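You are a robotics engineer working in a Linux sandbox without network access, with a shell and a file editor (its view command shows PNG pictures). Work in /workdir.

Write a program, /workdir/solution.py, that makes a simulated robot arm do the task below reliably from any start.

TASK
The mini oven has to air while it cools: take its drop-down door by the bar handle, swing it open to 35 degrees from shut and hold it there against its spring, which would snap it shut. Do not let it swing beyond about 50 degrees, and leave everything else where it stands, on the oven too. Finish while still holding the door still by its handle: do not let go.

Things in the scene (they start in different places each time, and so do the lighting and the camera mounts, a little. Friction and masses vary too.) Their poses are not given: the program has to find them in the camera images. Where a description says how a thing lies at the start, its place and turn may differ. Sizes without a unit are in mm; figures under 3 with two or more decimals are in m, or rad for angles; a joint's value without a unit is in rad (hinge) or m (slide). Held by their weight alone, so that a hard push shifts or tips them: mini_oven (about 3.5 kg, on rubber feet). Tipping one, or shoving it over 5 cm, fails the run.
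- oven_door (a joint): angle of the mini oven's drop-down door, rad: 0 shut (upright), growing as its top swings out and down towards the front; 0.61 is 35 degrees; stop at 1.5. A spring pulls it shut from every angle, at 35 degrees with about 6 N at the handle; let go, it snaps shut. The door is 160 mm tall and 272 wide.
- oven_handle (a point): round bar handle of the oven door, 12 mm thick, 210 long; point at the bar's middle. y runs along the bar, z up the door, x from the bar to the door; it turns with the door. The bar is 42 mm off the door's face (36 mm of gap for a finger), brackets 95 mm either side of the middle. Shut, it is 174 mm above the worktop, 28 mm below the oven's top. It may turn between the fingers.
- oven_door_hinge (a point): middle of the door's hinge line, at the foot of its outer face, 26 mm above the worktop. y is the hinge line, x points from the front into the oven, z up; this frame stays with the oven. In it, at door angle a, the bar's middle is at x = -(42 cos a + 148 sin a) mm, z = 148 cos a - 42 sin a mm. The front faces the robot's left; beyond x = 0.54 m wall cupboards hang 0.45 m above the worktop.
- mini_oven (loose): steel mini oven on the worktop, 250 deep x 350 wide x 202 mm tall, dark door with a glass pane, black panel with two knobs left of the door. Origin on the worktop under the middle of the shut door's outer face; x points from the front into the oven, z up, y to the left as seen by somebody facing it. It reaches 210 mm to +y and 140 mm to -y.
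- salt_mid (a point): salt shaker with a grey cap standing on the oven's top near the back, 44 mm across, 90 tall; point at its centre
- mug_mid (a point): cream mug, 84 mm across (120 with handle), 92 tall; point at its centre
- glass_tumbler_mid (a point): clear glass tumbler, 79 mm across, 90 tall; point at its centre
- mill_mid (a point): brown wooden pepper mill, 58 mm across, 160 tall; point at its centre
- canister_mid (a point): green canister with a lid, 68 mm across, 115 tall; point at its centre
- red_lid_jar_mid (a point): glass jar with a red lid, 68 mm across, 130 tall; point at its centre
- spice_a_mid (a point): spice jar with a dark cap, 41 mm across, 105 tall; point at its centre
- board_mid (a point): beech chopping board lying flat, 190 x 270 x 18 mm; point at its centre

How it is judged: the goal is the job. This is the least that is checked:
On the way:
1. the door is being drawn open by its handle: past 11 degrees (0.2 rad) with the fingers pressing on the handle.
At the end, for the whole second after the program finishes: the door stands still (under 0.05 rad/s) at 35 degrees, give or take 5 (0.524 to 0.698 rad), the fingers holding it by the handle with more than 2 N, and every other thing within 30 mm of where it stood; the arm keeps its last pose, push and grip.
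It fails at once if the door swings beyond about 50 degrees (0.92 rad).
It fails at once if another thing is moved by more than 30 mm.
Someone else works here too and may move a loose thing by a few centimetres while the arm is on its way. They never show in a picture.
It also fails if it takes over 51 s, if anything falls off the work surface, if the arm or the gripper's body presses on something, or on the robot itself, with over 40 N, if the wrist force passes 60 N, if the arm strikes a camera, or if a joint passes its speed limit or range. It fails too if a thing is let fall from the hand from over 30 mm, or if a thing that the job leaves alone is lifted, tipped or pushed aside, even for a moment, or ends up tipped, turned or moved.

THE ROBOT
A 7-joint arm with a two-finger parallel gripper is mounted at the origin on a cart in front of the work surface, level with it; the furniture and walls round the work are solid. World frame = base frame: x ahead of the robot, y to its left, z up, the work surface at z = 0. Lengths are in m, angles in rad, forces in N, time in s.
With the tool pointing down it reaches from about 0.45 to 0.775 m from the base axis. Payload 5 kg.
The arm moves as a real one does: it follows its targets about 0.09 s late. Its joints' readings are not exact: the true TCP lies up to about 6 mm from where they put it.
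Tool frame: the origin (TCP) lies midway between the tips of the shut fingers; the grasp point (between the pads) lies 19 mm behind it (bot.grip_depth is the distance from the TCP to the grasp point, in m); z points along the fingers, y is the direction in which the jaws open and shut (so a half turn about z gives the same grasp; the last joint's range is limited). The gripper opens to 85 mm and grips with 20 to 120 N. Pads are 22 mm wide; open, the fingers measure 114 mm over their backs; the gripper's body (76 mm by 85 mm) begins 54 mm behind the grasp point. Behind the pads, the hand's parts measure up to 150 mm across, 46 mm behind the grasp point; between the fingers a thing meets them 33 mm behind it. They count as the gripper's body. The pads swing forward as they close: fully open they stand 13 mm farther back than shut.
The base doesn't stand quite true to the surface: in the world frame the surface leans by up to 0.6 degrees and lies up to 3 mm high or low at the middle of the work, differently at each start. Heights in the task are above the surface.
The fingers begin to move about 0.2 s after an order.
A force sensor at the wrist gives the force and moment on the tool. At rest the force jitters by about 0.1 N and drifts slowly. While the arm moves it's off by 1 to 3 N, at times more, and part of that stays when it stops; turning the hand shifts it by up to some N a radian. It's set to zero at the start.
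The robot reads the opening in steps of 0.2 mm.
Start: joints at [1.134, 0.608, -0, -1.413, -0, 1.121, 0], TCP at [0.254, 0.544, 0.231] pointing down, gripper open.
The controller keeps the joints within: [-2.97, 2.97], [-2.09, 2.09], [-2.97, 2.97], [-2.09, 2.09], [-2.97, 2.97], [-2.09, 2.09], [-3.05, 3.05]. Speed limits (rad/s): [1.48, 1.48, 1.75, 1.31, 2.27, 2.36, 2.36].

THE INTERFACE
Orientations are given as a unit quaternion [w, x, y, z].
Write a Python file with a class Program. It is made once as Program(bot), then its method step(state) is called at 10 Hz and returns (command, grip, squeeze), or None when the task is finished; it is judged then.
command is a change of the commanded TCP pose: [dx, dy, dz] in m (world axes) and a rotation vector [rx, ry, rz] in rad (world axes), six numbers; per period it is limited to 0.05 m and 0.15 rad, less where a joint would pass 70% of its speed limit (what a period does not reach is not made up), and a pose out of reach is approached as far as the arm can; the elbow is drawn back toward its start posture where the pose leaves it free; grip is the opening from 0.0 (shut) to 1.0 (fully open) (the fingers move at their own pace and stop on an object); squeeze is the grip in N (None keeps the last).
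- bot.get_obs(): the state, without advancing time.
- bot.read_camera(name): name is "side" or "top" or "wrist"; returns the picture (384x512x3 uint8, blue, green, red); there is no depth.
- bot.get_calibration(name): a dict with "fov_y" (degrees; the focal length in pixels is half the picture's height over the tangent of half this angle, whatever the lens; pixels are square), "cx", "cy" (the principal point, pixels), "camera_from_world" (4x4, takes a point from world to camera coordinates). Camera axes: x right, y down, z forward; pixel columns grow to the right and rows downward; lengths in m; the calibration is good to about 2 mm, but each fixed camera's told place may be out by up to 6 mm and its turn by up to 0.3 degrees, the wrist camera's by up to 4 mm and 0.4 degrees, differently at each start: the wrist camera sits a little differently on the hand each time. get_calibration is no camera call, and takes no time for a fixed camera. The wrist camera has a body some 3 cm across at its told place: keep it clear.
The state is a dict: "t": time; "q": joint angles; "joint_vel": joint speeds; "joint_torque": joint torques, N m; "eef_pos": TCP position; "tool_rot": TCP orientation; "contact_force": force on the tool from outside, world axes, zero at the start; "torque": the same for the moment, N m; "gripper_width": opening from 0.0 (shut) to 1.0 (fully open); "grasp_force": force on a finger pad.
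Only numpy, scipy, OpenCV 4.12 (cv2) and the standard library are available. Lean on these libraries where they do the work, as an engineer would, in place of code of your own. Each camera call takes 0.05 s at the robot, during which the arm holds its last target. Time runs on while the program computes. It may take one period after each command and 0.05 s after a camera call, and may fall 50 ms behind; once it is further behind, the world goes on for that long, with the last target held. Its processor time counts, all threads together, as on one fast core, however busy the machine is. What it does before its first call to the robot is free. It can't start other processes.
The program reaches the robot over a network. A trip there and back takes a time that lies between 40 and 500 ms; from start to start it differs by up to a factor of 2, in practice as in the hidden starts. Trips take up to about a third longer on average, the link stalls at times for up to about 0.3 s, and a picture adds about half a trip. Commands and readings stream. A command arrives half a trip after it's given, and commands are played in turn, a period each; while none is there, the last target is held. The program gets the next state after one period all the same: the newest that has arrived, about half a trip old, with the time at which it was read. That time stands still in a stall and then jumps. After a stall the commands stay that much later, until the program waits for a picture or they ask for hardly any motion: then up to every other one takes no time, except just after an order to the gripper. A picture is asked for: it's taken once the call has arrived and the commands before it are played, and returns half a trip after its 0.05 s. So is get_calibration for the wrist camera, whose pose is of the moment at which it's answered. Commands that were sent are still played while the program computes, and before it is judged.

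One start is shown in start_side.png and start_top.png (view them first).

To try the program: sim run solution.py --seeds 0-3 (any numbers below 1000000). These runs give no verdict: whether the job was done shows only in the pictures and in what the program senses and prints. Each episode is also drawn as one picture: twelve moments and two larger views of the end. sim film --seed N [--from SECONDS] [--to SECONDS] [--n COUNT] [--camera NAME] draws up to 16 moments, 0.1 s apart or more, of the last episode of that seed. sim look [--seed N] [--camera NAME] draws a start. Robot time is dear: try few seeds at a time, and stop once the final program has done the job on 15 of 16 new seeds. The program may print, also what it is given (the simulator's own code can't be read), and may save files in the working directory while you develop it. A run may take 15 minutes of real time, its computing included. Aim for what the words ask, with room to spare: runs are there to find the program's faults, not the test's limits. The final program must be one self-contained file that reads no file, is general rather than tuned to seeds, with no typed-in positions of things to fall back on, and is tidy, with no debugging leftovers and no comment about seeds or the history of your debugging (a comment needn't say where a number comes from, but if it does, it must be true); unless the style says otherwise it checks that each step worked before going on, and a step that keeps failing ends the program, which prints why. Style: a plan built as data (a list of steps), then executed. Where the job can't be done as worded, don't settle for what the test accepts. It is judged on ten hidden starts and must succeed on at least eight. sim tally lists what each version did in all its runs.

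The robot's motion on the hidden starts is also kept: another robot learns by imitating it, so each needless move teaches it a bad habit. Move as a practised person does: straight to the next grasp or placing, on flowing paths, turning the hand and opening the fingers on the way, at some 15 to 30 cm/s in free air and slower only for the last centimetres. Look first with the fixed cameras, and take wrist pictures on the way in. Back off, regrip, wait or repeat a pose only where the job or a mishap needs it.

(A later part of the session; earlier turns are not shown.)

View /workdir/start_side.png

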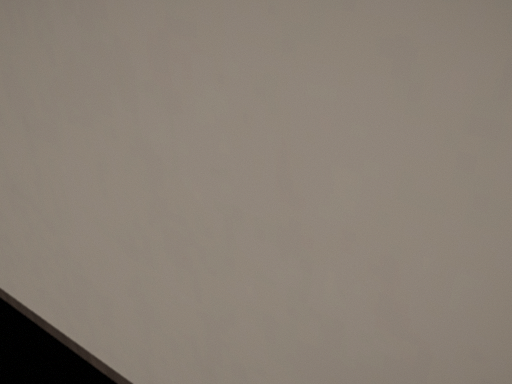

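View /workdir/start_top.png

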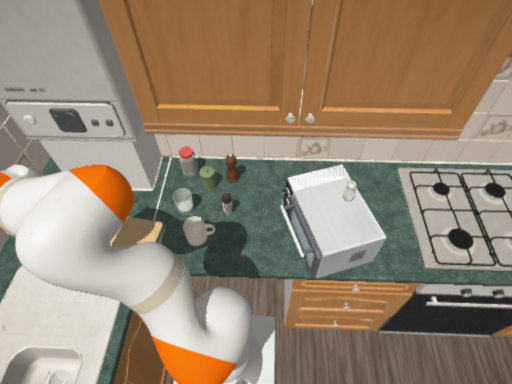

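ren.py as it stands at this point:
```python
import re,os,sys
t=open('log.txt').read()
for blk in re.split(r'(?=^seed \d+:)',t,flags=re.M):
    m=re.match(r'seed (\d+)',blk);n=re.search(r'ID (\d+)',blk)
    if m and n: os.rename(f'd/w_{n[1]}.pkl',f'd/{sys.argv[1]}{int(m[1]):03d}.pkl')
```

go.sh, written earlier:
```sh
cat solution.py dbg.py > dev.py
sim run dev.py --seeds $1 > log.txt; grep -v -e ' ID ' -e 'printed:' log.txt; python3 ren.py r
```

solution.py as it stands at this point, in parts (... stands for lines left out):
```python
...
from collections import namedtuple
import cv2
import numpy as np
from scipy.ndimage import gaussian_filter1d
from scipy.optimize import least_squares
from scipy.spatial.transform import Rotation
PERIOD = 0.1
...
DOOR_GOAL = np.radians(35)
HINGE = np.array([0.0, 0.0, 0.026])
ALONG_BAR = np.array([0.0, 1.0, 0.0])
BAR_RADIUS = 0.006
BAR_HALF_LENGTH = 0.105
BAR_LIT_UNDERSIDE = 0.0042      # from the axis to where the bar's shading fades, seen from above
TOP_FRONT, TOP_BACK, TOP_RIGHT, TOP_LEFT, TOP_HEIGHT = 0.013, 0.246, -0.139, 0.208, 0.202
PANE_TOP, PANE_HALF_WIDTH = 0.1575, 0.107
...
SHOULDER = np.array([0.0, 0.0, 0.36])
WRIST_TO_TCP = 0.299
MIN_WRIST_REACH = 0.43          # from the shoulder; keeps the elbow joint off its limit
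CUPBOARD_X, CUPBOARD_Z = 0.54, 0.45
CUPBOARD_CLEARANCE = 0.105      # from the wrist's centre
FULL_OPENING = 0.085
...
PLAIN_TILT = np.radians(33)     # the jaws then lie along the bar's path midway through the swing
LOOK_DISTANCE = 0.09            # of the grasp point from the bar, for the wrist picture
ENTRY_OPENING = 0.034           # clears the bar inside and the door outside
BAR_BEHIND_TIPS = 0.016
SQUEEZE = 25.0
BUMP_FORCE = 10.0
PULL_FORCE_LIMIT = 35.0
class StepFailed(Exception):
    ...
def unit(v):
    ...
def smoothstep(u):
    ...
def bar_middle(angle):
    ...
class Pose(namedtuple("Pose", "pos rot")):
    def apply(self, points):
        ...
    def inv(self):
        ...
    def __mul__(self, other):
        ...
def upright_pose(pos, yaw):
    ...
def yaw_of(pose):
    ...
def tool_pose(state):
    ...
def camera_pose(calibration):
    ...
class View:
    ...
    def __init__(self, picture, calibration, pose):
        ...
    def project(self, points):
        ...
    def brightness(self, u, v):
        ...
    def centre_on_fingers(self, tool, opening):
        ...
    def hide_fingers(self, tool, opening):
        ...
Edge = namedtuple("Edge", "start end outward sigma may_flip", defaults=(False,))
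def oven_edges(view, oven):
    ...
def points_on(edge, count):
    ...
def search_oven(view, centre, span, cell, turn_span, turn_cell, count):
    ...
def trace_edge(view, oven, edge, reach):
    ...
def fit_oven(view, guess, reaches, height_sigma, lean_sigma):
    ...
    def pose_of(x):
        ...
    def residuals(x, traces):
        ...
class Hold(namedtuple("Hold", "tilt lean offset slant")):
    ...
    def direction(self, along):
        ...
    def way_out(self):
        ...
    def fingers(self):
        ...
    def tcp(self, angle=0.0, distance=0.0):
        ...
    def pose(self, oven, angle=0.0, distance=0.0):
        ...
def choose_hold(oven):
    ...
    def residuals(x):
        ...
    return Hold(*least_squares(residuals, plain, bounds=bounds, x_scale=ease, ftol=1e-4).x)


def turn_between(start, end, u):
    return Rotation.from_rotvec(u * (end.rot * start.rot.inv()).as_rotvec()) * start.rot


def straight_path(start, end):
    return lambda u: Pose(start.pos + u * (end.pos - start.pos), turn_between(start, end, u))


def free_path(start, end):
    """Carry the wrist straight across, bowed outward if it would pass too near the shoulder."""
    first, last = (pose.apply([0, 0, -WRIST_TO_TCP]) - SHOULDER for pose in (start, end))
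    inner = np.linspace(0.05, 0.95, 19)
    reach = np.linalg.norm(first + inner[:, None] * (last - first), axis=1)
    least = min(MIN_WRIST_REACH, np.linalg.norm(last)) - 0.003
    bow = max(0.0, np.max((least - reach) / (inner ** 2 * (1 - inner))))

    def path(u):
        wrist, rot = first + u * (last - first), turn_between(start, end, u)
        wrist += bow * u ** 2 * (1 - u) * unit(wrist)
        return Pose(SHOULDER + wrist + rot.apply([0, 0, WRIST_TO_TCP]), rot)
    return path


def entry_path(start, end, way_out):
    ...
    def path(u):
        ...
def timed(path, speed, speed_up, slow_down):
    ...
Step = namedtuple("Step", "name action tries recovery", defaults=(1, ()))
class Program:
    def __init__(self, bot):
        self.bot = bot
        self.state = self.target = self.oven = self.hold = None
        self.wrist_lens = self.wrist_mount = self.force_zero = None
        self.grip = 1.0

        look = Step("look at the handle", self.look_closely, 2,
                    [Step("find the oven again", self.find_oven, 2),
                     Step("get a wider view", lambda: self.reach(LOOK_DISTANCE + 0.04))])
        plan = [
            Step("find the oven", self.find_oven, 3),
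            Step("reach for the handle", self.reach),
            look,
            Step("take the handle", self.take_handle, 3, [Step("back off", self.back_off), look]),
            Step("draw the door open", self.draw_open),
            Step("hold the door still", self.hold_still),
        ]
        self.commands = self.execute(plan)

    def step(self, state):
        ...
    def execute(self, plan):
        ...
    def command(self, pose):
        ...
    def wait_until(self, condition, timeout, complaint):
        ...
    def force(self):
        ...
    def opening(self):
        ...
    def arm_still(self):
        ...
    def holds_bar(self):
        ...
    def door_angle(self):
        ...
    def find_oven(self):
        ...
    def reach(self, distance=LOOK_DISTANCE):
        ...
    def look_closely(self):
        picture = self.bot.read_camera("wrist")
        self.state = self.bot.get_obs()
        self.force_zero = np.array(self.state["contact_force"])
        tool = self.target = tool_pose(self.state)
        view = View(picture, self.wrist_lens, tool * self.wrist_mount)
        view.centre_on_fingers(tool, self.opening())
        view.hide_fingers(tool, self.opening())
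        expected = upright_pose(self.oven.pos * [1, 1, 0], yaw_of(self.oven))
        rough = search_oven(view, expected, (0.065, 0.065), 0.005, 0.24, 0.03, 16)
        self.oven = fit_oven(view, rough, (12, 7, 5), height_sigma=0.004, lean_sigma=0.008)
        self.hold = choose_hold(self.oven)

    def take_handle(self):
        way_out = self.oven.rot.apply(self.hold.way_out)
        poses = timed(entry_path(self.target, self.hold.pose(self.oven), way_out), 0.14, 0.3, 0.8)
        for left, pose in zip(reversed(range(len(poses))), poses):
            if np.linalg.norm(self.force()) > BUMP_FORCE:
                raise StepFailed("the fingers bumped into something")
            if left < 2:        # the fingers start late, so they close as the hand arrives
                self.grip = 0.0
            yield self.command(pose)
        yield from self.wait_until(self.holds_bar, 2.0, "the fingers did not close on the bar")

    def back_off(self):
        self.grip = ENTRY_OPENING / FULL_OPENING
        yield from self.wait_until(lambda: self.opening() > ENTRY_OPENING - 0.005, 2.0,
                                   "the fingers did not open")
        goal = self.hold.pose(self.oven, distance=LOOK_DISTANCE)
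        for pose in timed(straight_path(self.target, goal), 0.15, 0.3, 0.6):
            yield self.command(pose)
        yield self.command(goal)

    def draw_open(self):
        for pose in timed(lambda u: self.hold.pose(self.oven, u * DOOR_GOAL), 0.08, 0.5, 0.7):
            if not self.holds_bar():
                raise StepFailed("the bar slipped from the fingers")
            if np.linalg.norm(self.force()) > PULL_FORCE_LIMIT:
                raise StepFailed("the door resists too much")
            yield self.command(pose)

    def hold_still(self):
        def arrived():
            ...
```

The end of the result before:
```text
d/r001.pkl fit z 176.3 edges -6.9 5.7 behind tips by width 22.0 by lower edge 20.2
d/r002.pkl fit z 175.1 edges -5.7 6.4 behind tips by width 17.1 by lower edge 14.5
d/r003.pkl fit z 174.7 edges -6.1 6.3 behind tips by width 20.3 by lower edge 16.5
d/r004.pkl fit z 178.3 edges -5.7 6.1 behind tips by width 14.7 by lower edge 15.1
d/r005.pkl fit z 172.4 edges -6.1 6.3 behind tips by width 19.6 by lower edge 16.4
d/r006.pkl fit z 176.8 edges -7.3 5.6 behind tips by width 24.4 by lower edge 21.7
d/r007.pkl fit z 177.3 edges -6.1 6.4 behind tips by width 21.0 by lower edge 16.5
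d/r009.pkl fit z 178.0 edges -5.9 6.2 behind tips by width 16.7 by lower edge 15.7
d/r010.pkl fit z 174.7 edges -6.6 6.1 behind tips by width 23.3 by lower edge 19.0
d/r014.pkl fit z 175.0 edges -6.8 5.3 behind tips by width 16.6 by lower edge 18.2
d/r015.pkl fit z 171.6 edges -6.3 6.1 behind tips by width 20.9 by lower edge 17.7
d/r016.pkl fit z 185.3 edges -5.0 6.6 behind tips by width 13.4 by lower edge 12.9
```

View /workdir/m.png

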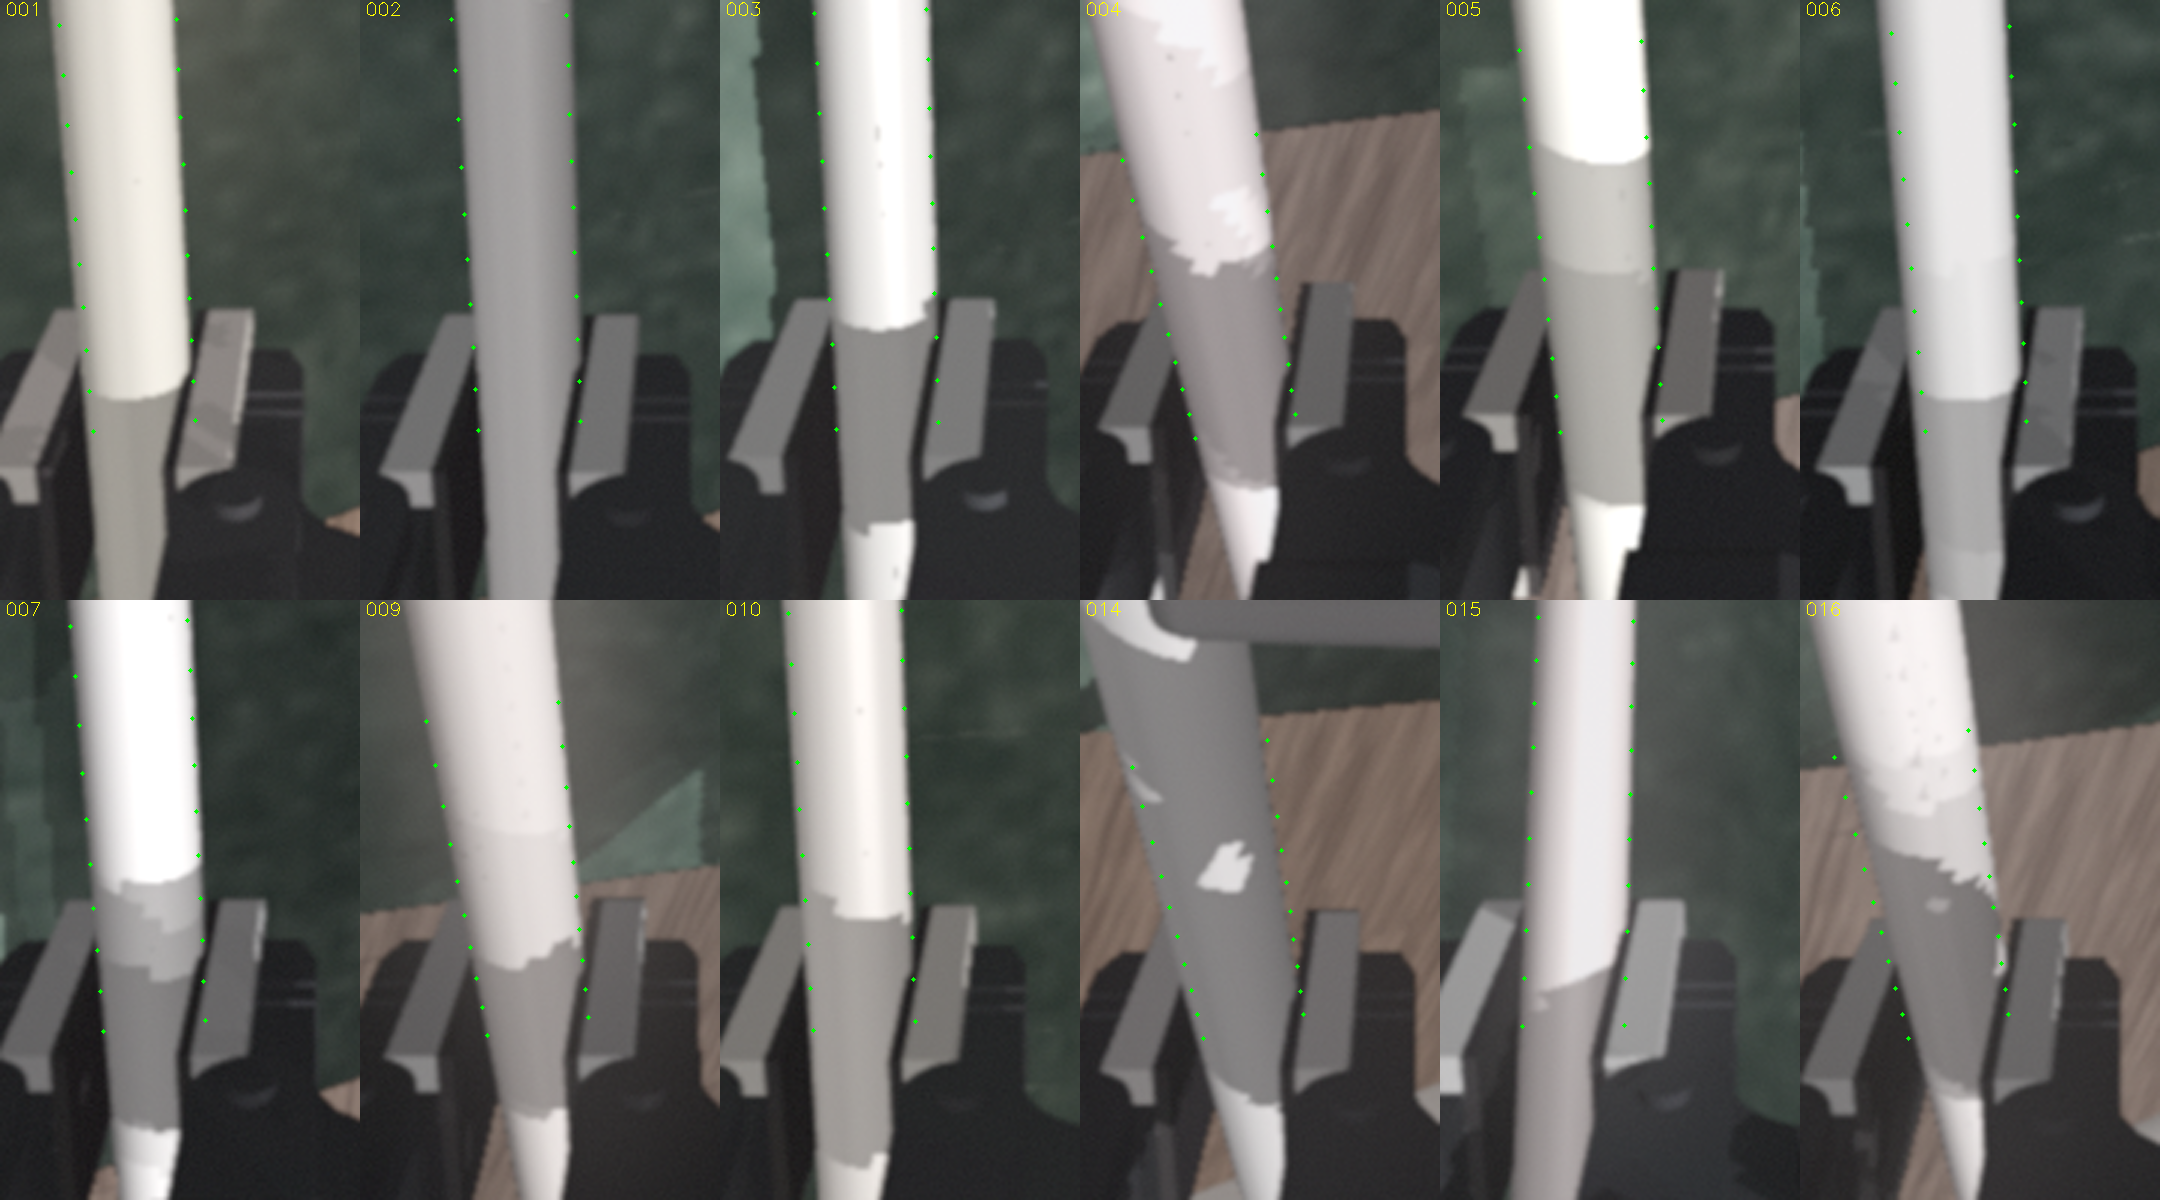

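```bash
cd /workdir; python3 - <<'E'
t=open('solution.py').read()
a=t.index('def straight_path');b=t.index('def free_path');t=t[:a]+t[b:]
t=t.replace("least = min(MIN_WRIST_REACH, np.linalg.norm(last)) - 0.003","least = min(MIN_WRIST_REACH, np.linalg.norm(first), np.linalg.norm(last)) - 0.003")
a=t.index('    def back_off');b=t.index('    def draw_open')
t=t[:a]+'''    def open_fingers(self):
        self.grip = ENTRY_OPENING / FULL_OPENING
        yield from self.wait_until(lambda: self.opening() > ENTRY_OPENING - 0.005, 2.0,
                                   "the fingers did not open")

'''+t[b:]
t=t.replace('''            Step("take the handle", self.take_handle, 3, [Step("back off", self.back_off), look]),''','''            Step("take the handle", self.take_handle, 3,
                 [Step("open the fingers", self.open_fingers), Step("back off", self.reach), look]),''')
t=t.replace('''        tool = self.target = tool_pose(self.state)
''','''        tool = tool_pose(self.state)
        if np.linalg.norm(tool.pos - self.target.pos) > 0.03:
            self.target = tool
            raise StepFailed("the hand did not arrive in front of the handle")
        self.target = tool
''').replace('''        tool = tool_pose(self.state)
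        if np.linalg.norm(tool.pos - self.target.pos) > 0.03:
            self.target = tool
            raise StepFailed("the hand did not arrive in front of the handle")
        self.target = tool
''','''        aim, tool = self.target, tool_pose(self.state)
        self.target = tool
        if np.linalg.norm(tool.pos - aim.pos) > 0.03:
            raise StepFailed("the hand did not arrive in front of the handle")
''')
t=t.replace('''self.wait_until(self.holds_bar, 2.0,''','''self.wait_until(self.holds_bar, 1.6,''')
open('solution.py','w').write(t)
E
cat solution.py; cat solution.py dbg.py - > dev3.py <<'E'
_l=_P.look_closely
def ll(s):
    _l(s)
    if not hasattr(s,'once'): s.once=1; s.oven=upright_pose([0,0.015,0.03],0)*s.oven
_P.look_closely=ll
E
sim run dev3.py --seeds 17 > log.txt; cat log.txt; python3 ren.py r; python3 an.py q 17
```

```text
"""Open the mini oven's drop-down door to 35 degrees by its bar and hold it there.

The top camera finds the oven, one wrist picture on the way in refines it, the hand takes the
bar obliquely from the front and above, and draws it along the door's arc. The hand keeps its
orientation meanwhile: the round bar turns between the pads.
"""
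from collections import namedtuple

import cv2
import numpy as np
from scipy.ndimage import gaussian_filter1d
from scipy.optimize import least_squares
from scipy.spatial.transform import Rotation

PERIOD = 0.1

# The oven in its own frame (x into the oven, y along the bar, z up).
DOOR_GOAL = np.radians(35)
HINGE = np.array([0.0, 0.0, 0.026])
ALONG_BAR = np.array([0.0, 1.0, 0.0])
BAR_RADIUS = 0.006
BAR_HALF_LENGTH = 0.105
BAR_LIT_UNDERSIDE = 0.0042      # from the axis to where the bar's shading fades, seen from above
TOP_FRONT, TOP_BACK, TOP_RIGHT, TOP_LEFT, TOP_HEIGHT = 0.013, 0.246, -0.139, 0.208, 0.202
PANE_TOP, PANE_HALF_WIDTH = 0.1575, 0.107

# The arm and the room.
SHOULDER = np.array([0.0, 0.0, 0.36])
WRIST_TO_TCP = 0.299
MIN_WRIST_REACH = 0.43          # from the shoulder; keeps the elbow joint off its limit
CUPBOARD_X, CUPBOARD_Z = 0.54, 0.45
CUPBOARD_CLEARANCE = 0.105      # from the wrist's centre
FULL_OPENING = 0.085

# The way the job is done.
PLAIN_TILT = np.radians(33)     # the jaws then lie along the bar's path midway through the swing
LOOK_DISTANCE = 0.09            # of the grasp point from the bar, for the wrist picture
ENTRY_OPENING = 0.034           # clears the bar inside and the door outside
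BAR_BEHIND_TIPS = 0.016
SQUEEZE = 25.0
BUMP_FORCE = 10.0
PULL_FORCE_LIMIT = 35.0


class StepFailed(Exception):
    """A step's check did not pass."""


def unit(v):
    return v / np.linalg.norm(v, axis=-1, keepdims=True)


def smoothstep(u):
    u = np.clip(u, 0.0, 1.0)
    return u * u * (3 - 2 * u)


def bar_middle(angle):
    """The bar's middle in the oven frame at a door angle."""
    c, s = np.cos(angle), np.sin(angle)
    return HINGE + [-(0.042 * c + 0.148 * s), 0.0, 0.148 * c - 0.042 * s]


class Pose(namedtuple("Pose", "pos rot")):
    def apply(self, points):
        return self.rot.apply(points) + self.pos

    def inv(self):
        return Pose(-self.rot.inv().apply(self.pos), self.rot.inv())

    def __mul__(self, other):
        return Pose(self.apply(other.pos), self.rot * other.rot)


def upright_pose(pos, yaw):
    return Pose(np.array(pos, float), Rotation.from_euler("z", yaw))


def yaw_of(pose):
    return pose.rot.as_euler("ZYX")[0]


def tool_pose(state):
    return Pose(np.array(state["eef_pos"]), Rotation.from_quat(np.roll(state["tool_rot"], -1)))


def camera_pose(calibration):
    matrix = np.asarray(calibration["camera_from_world"])
    return Pose(matrix[:3, 3], Rotation.from_matrix(matrix[:3, :3])).inv()


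# ---------------------------------------------------------------------------------- vision

class View:
    """A picture's brightness and the camera that took it. Unknown pixels are NaN."""

    def __init__(self, picture, calibration, pose):
        self.gray = picture.min(axis=2).astype(np.float32)
        focal = picture.shape[0] / 2 / np.tan(np.radians(calibration["fov_y"]) / 2)
        lens = np.array([[focal, 0, calibration["cx"]], [0, focal, calibration["cy"]], [0, 0, 1]])
        self.eye = pose.pos
        self.matrix = lens @ pose.rot.inv().as_matrix()

    def project(self, points):
        rays = (points - self.eye) @ self.matrix.T
        return rays[..., :2] / np.maximum(rays[..., 2:], 1e-3)

    def brightness(self, u, v):
        return cv2.remap(self.gray, np.float32(u), np.float32(v), cv2.INTER_LINEAR,
                         borderValue=np.nan)

    def centre_on_fingers(self, tool, opening):
        """Correct the camera's place along the jaws by where the pads' grey sides show."""
        borders = [(side * (opening / 2 + y), side * outward)
                   for side in (1, -1) for y, outward in ((0.0012, -0.0006), (0.0075, 0.0006))]
        probes = np.array([[(0.011, y + k * outward, z) for y, outward in borders
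                            for z in np.linspace(-0.036, -0.022, 8)] for k in (-1, 1)])
        steps = np.arange(-0.007, 0.0071, 0.00025)
        shifts = np.stack(np.meshgrid(steps, steps, 0.0), axis=-1).reshape(-1, 1, 3)
        inside, outside = (self.brightness(*self.project(
            (points - shifts) @ tool.rot.as_matrix().T + tool.pos).T) for points in probes)
        contrast = (inside - outside).reshape(len(borders), -1, len(shifts)).mean(axis=1)
        score = np.log(np.maximum(contrast, 0.1)).mean(axis=0)
        if contrast[:, score.argmax()].min() > 3:
            self.eye = self.eye + tool.rot.apply(shifts[score.argmax(), 0] * [0, 1, 0])

    def hide_fingers(self, tool, opening):
        """Blank the pixels that the pads and their linkages may cover."""
        gap = opening / 2 - 0.004
        # A finger's sections from the tip back: half its width, its thickness, its place.
        sections = [(0.015, 0.021, 0.002), (0.015, 0.023, -0.04), (0.015, 0.036, -0.048),
                    (0.018, 0.046, -0.075)]
        rings = np.array([[(x, y, z) for x in (-half, half) for y in (gap, gap + thickness)]
                          for half, thickness, z in sections])
        mask = np.zeros(self.gray.shape, np.uint8)
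        for part in np.concatenate([rings[:-1], rings[1:]], axis=1):
            for side in (1, -1):
                outline = self.project(tool.apply(part * [1, side, 1])).astype(np.int32)
                cv2.fillConvexPoly(mask, cv2.convexHull(outline), 1)
        self.gray[mask > 0] = np.nan


# A straight border: its ends, the direction to its outer (darker) side, how exactly it shows
# in a picture (pixels), and whether shadow may make its inner side the darker one.
Edge = namedtuple("Edge", "start end outward sigma may_flip", defaults=(False,))


def oven_edges(view, oven):
    """The borders of the top, the bar and the pane, in the oven frame, as this view sees them."""
    x, y, z = np.eye(3)
    front, back = TOP_FRONT * x + TOP_HEIGHT * z, TOP_BACK * x + TOP_HEIGHT * z
    left, right = TOP_LEFT * y, TOP_RIGHT * y
    eye, bar, half = oven.inv().apply(view.eye), bar_middle(0), BAR_HALF_LENGTH * y
    across = unit(np.cross(bar - eye, y))
    upper, lower = bar + BAR_RADIUS * across, bar - BAR_LIT_UNDERSIDE * across
    near = np.linalg.norm(eye - bar) < 0.5      # then the bar shows against the pane
    edges = {
        "top front": Edge(front + right, front + left, -x, 3.0),
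        "top back": Edge(back + right, back + left, x, 1.0),
        "top left": Edge(front + left, back + left, y, 1.0),
        "top right": Edge(front + right, back + right, -y, 1.0),
        "bar upper": Edge(upper - half, upper + half, across, 0.8, near),
        "bar lower": Edge(lower - half, lower + half, -across, 1.5, near),
    }
    if near:
        head, side = PANE_TOP * z, PANE_HALF_WIDTH * y
        edges["pane top"] = Edge(head - side, head + side, z, 0.8)
        beyond = unit(np.cross(across, bar + half - eye))
        tip = bar + half + BAR_RADIUS * beyond
        edges["bar tip"] = Edge(tip - 0.002 * across, tip + 0.002 * across, beyond, 2.0)
    return edges


def points_on(edge, count):
    return edge.start + np.linspace(0.04, 0.96, count)[:, None] * (edge.end - edge.start)


def search_oven(view, centre, span, cell, turn_span, turn_cell, count):
    """The upright oven pose, on a grid round `centre`, whose edges show the most contrast."""
    edges = oven_edges(view, centre).values()
    points = np.vstack([points_on(edge, count) for edge in edges])
    reach = 0.0055 * np.repeat([edge.outward for edge in edges], count, axis=0)
    pairs = np.vstack([points - reach, points + reach])
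    flipped = np.repeat(np.float32([-0.7 if edge.may_flip else 1 for edge in edges]), count)
    steps = [np.arange(-s, s + cell / 2, cell) for s in span]
    shifts = np.stack(np.meshgrid(*steps, 0.0), axis=-1).reshape(-1, 3)
    origins = np.float32((centre.pos + shifts - view.eye) @ view.matrix.T)
    remoteness = np.linalg.norm(shifts[:, :2] / span, axis=1)
    best_score, best = -np.inf, centre
    for yaw in yaw_of(centre) + np.arange(-turn_span, turn_span + turn_cell / 2, turn_cell):
        rays = np.float32(Rotation.from_euler("z", yaw).apply(pairs) @ view.matrix.T)
        u, v, w = (origins[:, k, None] + rays[:, k] for k in range(3))
        w = np.maximum(w, 1e-3)
        inside, outside = np.hsplit(view.brightness(u / w, v / w), 2)
        contrast = np.clip(inside - outside, -50, 50)
        # An edge that should show but doesn't counts against a pose; a hidden one counts nothing.
        evidence = np.maximum(contrast, flipped * contrast) - 18
        score = cv2.patchNaNs(evidence, 0).mean(axis=1) - remoteness
        if score.max() > best_score:
            best_score, best = score.max(), upright_pose(centre.pos + shifts[score.argmax()], yaw)
    return best


def trace_edge(view, oven, edge, reach):
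    """Find an edge within `reach` pixels of where the oven pose puts it.

    Returns (the ends of its seen stretch in the oven frame, a pixel on it, its normal), or None.
    """
    points = points_on(edge, 40)
    pixels = view.project(oven.apply(points))
    in_view = np.all((pixels >= 0) & (pixels < view.gray.shape[::-1]), axis=1)
    if in_view.sum() < 6:
        return None
    points, pixels = points[in_view], pixels[in_view]
    normal = unit(pixels[-1] - pixels[0])[::-1] * [1, -1]
    normal *= np.sign(normal @ (view.project(oven.apply(points[0] + 0.001 * edge.outward)) - pixels[0]))
    offsets = np.arange(-reach, reach + 0.1, 0.25)
    probes = pixels[:, None] + offsets[:, None] * normal
    drop = -4 * gaussian_filter1d(view.brightness(probes[..., 0], probes[..., 1]), 3, order=1,
                                  mode="nearest")
    if edge.may_flip:
        drop = np.abs(drop)
    seen = np.nan_to_num(drop.max(axis=1)) > 4
    if seen.sum() < 6:
        return None
    found = pixels[seen] + offsets[drop[seen].argmax(axis=1), None] * normal
    dx, dy, *pixel = cv2.fitLine(np.float32(found), cv2.DIST_L1, 0, 0.01, 0.001).ravel()
    on_line = np.abs((found - pixel) @ [dy, -dx]) < 0.6 + edge.sigma
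    if on_line.sum() < max(6, 0.35 * seen.sum()):
        return None
    return points[seen][on_line][[0, -1]], np.array(pixel), np.array([dy, -dx])


def fit_oven(view, guess, reaches, height_sigma, lean_sigma):
    """Fit the oven's pose to the edges in a view, searching ever closer to the last fit."""
    sigmas = np.array([0.015, 0.015, height_sigma, lean_sigma, lean_sigma, 0.05])
    pivot = bar_middle(0)

    def pose_of(x):
        rot = guess.rot * Rotation.from_rotvec(x[3:] * sigmas[3:])
        return Pose(guess.apply(pivot) + x[:3] * sigmas[:3] - rot.apply(pivot), rot)

    def residuals(x, traces):
        pose = pose_of(x)
        return np.concatenate([x] + [(view.project(pose.apply(ends)) - pixel) @ normal / sigma
                                     for (ends, pixel, normal), sigma in traces])

    x = np.zeros(6)
    for reach in reaches:
        oven = pose_of(x)
        edges = oven_edges(view, oven)
        traces = {name: trace_edge(view, oven, edge, reach) for name, edge in edges.items()}
        traces = {name: (trace, edges[name].sigma) for name, trace in traces.items() if trace}
        fit = least_squares(residuals, x, args=(traces.values(),), loss="soft_l1", f_scale=1.5,
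                            ftol=1e-3)
        x = fit.x
    if len(traces) < 3 or not traces.keys() & {"bar upper", "pane top"}:
        raise StepFailed(f"the picture shows too few of the oven's edges: {list(traces)}")
    if np.median(np.abs(fit.fun[6:])) > 1.5:
        raise StepFailed("the edges in the picture do not fit the oven's shape")
    return pose_of(x)


# -------------------------------------------------------------------------------- geometry

class Hold(namedtuple("Hold", "tilt lean offset slant")):
    """How the hand takes the bar: tilted from upright towards the oven's front, leaning along
    the bar, offset from the bar's middle, and coming in at a slant along the bar.
    The jaws always close square to the bar."""

    def direction(self, along):
        square = np.array([-np.sin(self.tilt), 0.0, np.cos(self.tilt)])
        return np.cos(along) * square + np.sin(along) * ALONG_BAR

    @property
    def way_out(self):
        return self.direction(self.slant)

    @property
    def fingers(self):
        return -self.direction(self.lean)

    def tcp(self, angle=0.0, distance=0.0):
        return (bar_middle(angle) + self.offset * ALONG_BAR + distance * self.way_out
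                + BAR_BEHIND_TIPS * self.fingers)

    def pose(self, oven, angle=0.0, distance=0.0):
        jaws = np.cross(ALONG_BAR, self.direction(0.0))
        axes = np.column_stack([np.cross(jaws, self.fingers), jaws, self.fingers])
        return oven * Pose(self.tcp(angle, distance), Rotation.from_matrix(axes))


def choose_hold(oven):
    """The hold nearest the plain one that keeps the wrist in reach and clear of the cupboards."""
    plain, ease = np.array([PLAIN_TILT, 0.0, 0.0, 0.0]), np.array([0.08, 0.35, 0.05, 0.4])

    def residuals(x):
        hold = Hold(*x)
        stations = [hold.tcp(distance=LOOK_DISTANCE), hold.tcp(), hold.tcp(DOOR_GOAL)]
        wrists = oven.apply(stations - WRIST_TO_TCP * hold.fingers)
        reach = np.linalg.norm(wrists - SHOULDER, axis=1)
        # The forearm rises from the wrist, so a low wrist gains only a little room.
        room = CUPBOARD_X - wrists[:, 0] + 0.4 * np.maximum(CUPBOARD_Z - wrists[:, 2], 0)
        return np.concatenate([(x - plain) / ease,
                               np.maximum(MIN_WRIST_REACH + 0.005 - reach, 0) / 0.005,
                               np.maximum(CUPBOARD_CLEARANCE - room, 0) / 0.005])

    bounds = ([PLAIN_TILT - 0.06, -0.7, -0.06, -0.45], [PLAIN_TILT + 0.06, 0.6, 0.05, 0.45])
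    return Hold(*least_squares(residuals, plain, bounds=bounds, x_scale=ease, ftol=1e-4).x)


def turn_between(start, end, u):
    return Rotation.from_rotvec(u * (end.rot * start.rot.inv()).as_rotvec()) * start.rot


def free_path(start, end):
    """Carry the wrist straight across, bowed outward if it would pass too near the shoulder."""
    first, last = (pose.apply([0, 0, -WRIST_TO_TCP]) - SHOULDER for pose in (start, end))
    inner = np.linspace(0.05, 0.95, 19)
    reach = np.linalg.norm(first + inner[:, None] * (last - first), axis=1)
    least = min(MIN_WRIST_REACH, np.linalg.norm(first), np.linalg.norm(last)) - 0.003
    bow = max(0.0, np.max((least - reach) / (inner ** 2 * (1 - inner))))

    def path(u):
        wrist, rot = first + u * (last - first), turn_between(start, end, u)
        wrist += bow * u ** 2 * (1 - u) * unit(wrist)
        return Pose(SHOULDER + wrist + rot.apply([0, 0, WRIST_TO_TCP]), rot)
    return path


def entry_path(start, end, way_out):
    """Move in along `way_out`, having lined up before the fingertips reach the bar."""
    ahead = ((start.pos - end.pos) @ way_out) * way_out
    aside = start.pos - end.pos - ahead

    def path(u):
        aligned = smoothstep(u / 0.55)
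        return Pose(end.pos + (1 - u) * ahead + (1 - aligned) * aside,
                    turn_between(start, end, aligned))
    return path


def timed(path, speed, speed_up, slow_down):
    """A path's poses, one per period, at up to `speed`, with smooth ramps of the given times."""
    u = np.linspace(0, 1, 25)
    places = [path(k).pos for k in u]
    length = np.r_[0, np.cumsum(np.linalg.norm(np.diff(places, axis=0), axis=1) + 1e-9)]
    duration = max(length[-1] / speed + (speed_up + slow_down) / 2, speed_up + slow_down)
    t = np.arange(PERIOD / 2, duration, PERIOD)
    progress = np.cumsum(smoothstep(t / speed_up) * smoothstep((duration - t) / slow_down))
    return [path(k) for k in np.interp(progress / progress[-1] * length[-1], length, u)]


# --------------------------------------------------------------------------------- program

# A step of the plan. If it fails, `recovery` (a list of steps) runs and it is tried again.
Step = namedtuple("Step", "name action tries recovery", defaults=(1, ()))


class Program:
    def __init__(self, bot):
        self.bot = bot
        self.state = self.target = self.oven = self.hold = None
        self.wrist_lens = self.wrist_mount = self.force_zero = None
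        self.grip = 1.0

        look = Step("look at the handle", self.look_closely, 2,
                    [Step("find the oven again", self.find_oven, 2),
                     Step("get a wider view", lambda: self.reach(LOOK_DISTANCE + 0.04))])
        plan = [
            Step("find the oven", self.find_oven, 3),
            Step("reach for the handle", self.reach),
            look,
            Step("take the handle", self.take_handle, 3,
                 [Step("open the fingers", self.open_fingers), Step("back off", self.reach), look]),
            Step("draw the door open", self.draw_open),
            Step("hold the door still", self.hold_still),
        ]
        self.commands = self.execute(plan)

    def step(self, state):
        self.state = state
        if self.target is None:
            self.target = tool_pose(state)
        try:
            return next(self.commands, None)
        except StepFailed as failure:
            print(f"Giving up: {failure}")
            return None

    def execute(self, plan):
        for step in plan:
            for tries_left in reversed(range(step.tries)):
                try:
                    yield from step.action() or ()
                    break
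                except StepFailed as failure:
                    if not tries_left:
                        raise StepFailed(f"could not {step.name}: {failure}") from None
                    print(f"Trying again to {step.name}: {failure}")
                yield from self.execute(step.recovery)

    # Commanding and sensing.

    def command(self, pose):
        change = np.r_[pose.pos - self.target.pos, (pose.rot * self.target.rot.inv()).as_rotvec()]
        self.target = pose
        return change, self.grip, SQUEEZE

    def wait_until(self, condition, timeout, complaint):
        for _ in range(round(timeout / PERIOD)):
            if condition():
                return
            yield self.command(self.target)
        raise StepFailed(complaint)

    def force(self):
        return self.state["contact_force"] - self.force_zero

    def opening(self):
        return self.state["gripper_width"] * FULL_OPENING

    def arm_still(self):
        return np.abs(self.state["joint_vel"]).max() < 0.02

    def holds_bar(self):
        return self.state["grasp_force"] > 8 and 0.007 < self.opening() < 0.018

    def door_angle(self):
        """The door's angle as told by the place of the hand that holds the bar."""
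        bar = self.oven.inv().apply(self.state["eef_pos"]) - BAR_BEHIND_TIPS * self.hold.fingers
        (x, _, z), (x0, _, z0) = bar - HINGE, bar_middle(0) - HINGE
        return np.arctan2(-x, z) - np.arctan2(-x0, z0)

    # The steps.

    def find_oven(self):
        if self.wrist_mount is None:
            self.wrist_lens = self.bot.get_calibration("wrist")
            self.wrist_mount = self.target.inv() * camera_pose(self.wrist_lens)
        calibration = self.bot.get_calibration("top")
        view = View(self.bot.read_camera("top"), calibration, camera_pose(calibration))
        # Search the worktop within reach on the right, for an oven that faces roughly left.
        region = upright_pose([0.48, -0.28, 0.0], -np.pi / 2)
        rough = search_oven(view, region, (0.22, 0.32), 0.009, 0.75, 0.05, 7)
        self.oven = fit_oven(view, rough, (4, 3), height_sigma=0.001, lean_sigma=0.002)
        self.hold = choose_hold(self.oven)

    def reach(self, distance=LOOK_DISTANCE):
        self.grip = ENTRY_OPENING / FULL_OPENING
        goal = self.hold.pose(self.oven, distance=distance)
        for pose in timed(free_path(self.target, goal), 0.29, 0.6, 0.7):
            yield self.command(pose)
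        yield self.command(goal)

    def look_closely(self):
        picture = self.bot.read_camera("wrist")
        self.state = self.bot.get_obs()
        self.force_zero = np.array(self.state["contact_force"])
        aim, tool = self.target, tool_pose(self.state)
        self.target = tool
        if np.linalg.norm(tool.pos - aim.pos) > 0.03:
            raise StepFailed("the hand did not arrive in front of the handle")
        view = View(picture, self.wrist_lens, tool * self.wrist_mount)
        view.centre_on_fingers(tool, self.opening())
        view.hide_fingers(tool, self.opening())
        expected = upright_pose(self.oven.pos * [1, 1, 0], yaw_of(self.oven))
        rough = search_oven(view, expected, (0.065, 0.065), 0.005, 0.24, 0.03, 16)
        self.oven = fit_oven(view, rough, (12, 7, 5), height_sigma=0.004, lean_sigma=0.008)
        self.hold = choose_hold(self.oven)

    def take_handle(self):
        way_out = self.oven.rot.apply(self.hold.way_out)
        poses = timed(entry_path(self.target, self.hold.pose(self.oven), way_out), 0.14, 0.3, 0.8)
        for left, pose in zip(reversed(range(len(poses))), poses):
            if np.linalg.norm(self.force()) > BUMP_FORCE:
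                raise StepFailed("the fingers bumped into something")
            if left < 2:        # the fingers start late, so they close as the hand arrives
                self.grip = 0.0
            yield self.command(pose)
        yield from self.wait_until(self.holds_bar, 1.6, "the fingers did not close on the bar")

    def open_fingers(self):
        self.grip = ENTRY_OPENING / FULL_OPENING
        yield from self.wait_until(lambda: self.opening() > ENTRY_OPENING - 0.005, 2.0,
                                   "the fingers did not open")

    def draw_open(self):
        for pose in timed(lambda u: self.hold.pose(self.oven, u * DOOR_GOAL), 0.08, 0.5, 0.7):
            if not self.holds_bar():
                raise StepFailed("the bar slipped from the fingers")
            if np.linalg.norm(self.force()) > PULL_FORCE_LIMIT:
                raise StepFailed("the door resists too much")
            yield self.command(pose)

    def hold_still(self):
        def arrived():
            return self.arm_still() and abs(self.door_angle() - DOOR_GOAL) < np.radians(0.8)
        yield from self.wait_until(arrived, 1.5, "the hand is not at rest at the door's goal")
        if not self.holds_bar():
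            raise StepFailed("the bar slipped from the fingers")
        shutting = unit(bar_middle(DOOR_GOAL - 0.01) - bar_middle(DOOR_GOAL))
        if self.force() @ self.oven.rot.apply(shutting) < 2:
            raise StepFailed("the door's spring cannot be felt")
        print(f"Holding the door at {np.degrees(self.door_angle()):.1f} degrees.")
seed 17: ran (16.09 s, 0.26 s of it while the program computed)
  peaks (forces smoothed over 0.04 s; joint_speed as a share of its limit): {'wrist_N': 15.85, 'joint_speed': 0.4}
  printed:
    Trying again to take the handle: the fingers did not close on the bar
    Holding the door at 34.8 degrees.
    ID 1799216580082512337
seed 17 drawn, picture: /workdir/pics/film_45_17.png
1 run
seed 17 bar [ 422.9 -323.6  176.3] yaw 8 hold [32.9  5.6  7. ] wrist-top [3.3 9.6 2.3] oven moved [-0.7  0. ] 0.1deg DOOR 35.5 (shut 0.4) Fmax [ 4.8  9.4 12.4] Fend [-2.9  6.4 -7.1]
```

```bash
cd /workdir; python3 - <<'E'
t=open('solution.py').read()
t=t.replace('''    normal *= np.sign(normal @ (view.project(oven.apply(points[0] + 0.001 * edge.outward)) - pixels[0]))
''','''    outside = view.project(oven.apply(points[0] + 0.001 * edge.outward))
    normal *= np.sign(normal @ (outside - pixels[0]))
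''')
open('solution.py','w').write(t)
E
md5sum solution.py; bash go.sh 100-107 | grep -v drawn; python3 an.py q $(seq 100 107)
```

View /workdir/m.png

```text
5e33a890fee63d6f9508834184000739  solution.py
seed 100: ran (10.69 s, 0.23 s of it while the program computed)
  peaks (forces smoothed over 0.04 s; joint_speed as a share of its limit): {'wrist_N': 15.69, 'joint_speed': 0.43}
    Holding the door at 34.8 degrees.
seed 101: ran (10.06 s, 0.28 s of it while the program computed)
  peaks (forces smoothed over 0.04 s; joint_speed as a share of its limit): {'wrist_N': 16.64, 'joint_speed': 0.39}
    Holding the door at 34.8 degrees.
seed 102: ran (9.54 s, 0.18 s of it while the program computed)
  peaks (forces smoothed over 0.04 s; joint_speed as a share of its limit): {'wrist_N': 15.89, 'joint_speed': 0.37}
    Holding the door at 34.8 degrees.
seed 103: ran (10.68 s, 0.25 s of it while the program computed)
  peaks (forces smoothed over 0.04 s; joint_speed as a share of its limit): {'wrist_N': 16.39, 'joint_speed': 0.42}
    Holding the door at 34.8 degrees.
seed 104: ran (9.67 s, 0.17 s of it while the program computed)
  peaks (forces smoothed over 0.04 s; joint_speed as a share of its limit): {'wrist_N': 16.3, 'joint_speed': 0.41}
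    Holding the door at 34.8 degrees.
seed 105: ran (9.4 s, 0.14 s of it while the program computed)
  peaks (forces smoothed over 0.04 s; joint_speed as a share of its limit): {'wrist_N': 17.26, 'joint_speed': 0.39}
    Holding the door at 34.8 degrees.
seed 106: ran (10.35 s, 0.18 s of it while the program computed)
  peaks (forces smoothed over 0.04 s; joint_speed as a share of its limit): {'wrist_N': 16.6, 'joint_speed': 0.4}
    Holding the door at 34.8 degrees.
seed 107: ran (10.23 s, 0.21 s of it while the program computed)
  peaks (forces smoothed over 0.04 s; joint_speed as a share of its limit): {'wrist_N': 16.38, 'joint_speed': 0.41}
    Holding the door at 34.7 degrees.
8 run
seed 100 bar [ 407.2 -403.9  179.2] yaw 12 hold [32.8  7.1  8.6] wrist-top [-9.4  2.9  5.2] oven moved [0.3 0.1] -0.0deg DOOR 35.3 (shut 0.2) Fmax [ 5.5  9.2 10.1] Fend [-4.7  5.5 -9.8]
seed 101 bar [ 424.  -359.6  177.4] yaw 32 hold [32.7 26.5  3.8] wrist-top [-3.3  3.1  3.3] oven moved [-0.2  0.4] -0.0deg DOOR 35.2 (shut 0.3) Fmax [ 6.3 10.2 13.7] Fend [ -3.4   5.5 -12. ]
seed 102 bar [ 406.8 -201.1  173.9] yaw 16 hold [33.  14.9 18.4] wrist-top [ 1.9  0.2 -0.2] oven moved [0.2 0.1] 0.0deg DOOR 36.2 (shut 0.9) Fmax [ 4.8 10.8 12. ] Fend [ 0.1  7.  -4.4]
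seed 103 bar [ 447.3 -420.4  175.1] yaw -0 hold [33.  -2.1 -2.6] wrist-top [11.   5.5  1.1] oven moved [-0.2  0.2] -0.0deg DOOR 34.8 (shut 0.2) Fmax [ 4.6  9.8 14.5] Fend [-2.3  6.6 -7.6]
seed 104 bar [ 427.3 -316.6  176.7] yaw 2 hold [33.   1.2  1.5] wrist-top [3.3 7.2 2.7] oven moved [-0.1  0.2] 0.0deg DOOR 35.3 (shut 0.4) Fmax [ 3.4 11.6 16.4] Fend [-1.4  6.2 -9.6]
seed 105 bar [ 423.6 -282.5  177.4] yaw 19 hold [34.  17.3  2. ] wrist-top [  3.2 -12.1   3.2] oven moved [-0.   0.3] 0.1deg DOOR 36.2 (shut 0.6) Fmax [ 5.7 11.6 16.1] Fend [-0.4  6.8 -6.8]
seed 106 bar [ 463.1 -259.3  175.9] yaw 10 hold [33.   2.2  2.7] wrist-top [-5.4 12.3  1.9] oven moved [-0.6 -0.6] 0.3deg DOOR 36.2 (shut 0.5) Fmax [ 3.6 11.  13.4] Fend [-0.2  6.7 -7.1]
seed 107 bar [ 462.7 -315.9  176.6] yaw 7 hold [33.  -0.5 -0.7] wrist-top [-5.1  1.8  2.4] oven moved [ 0.  -0.1] -0.0deg DOOR 36.4 (shut 1.0) Fmax [ 3.2 10.4 13.2] Fend [-0.5  6.4 -7. ]
```

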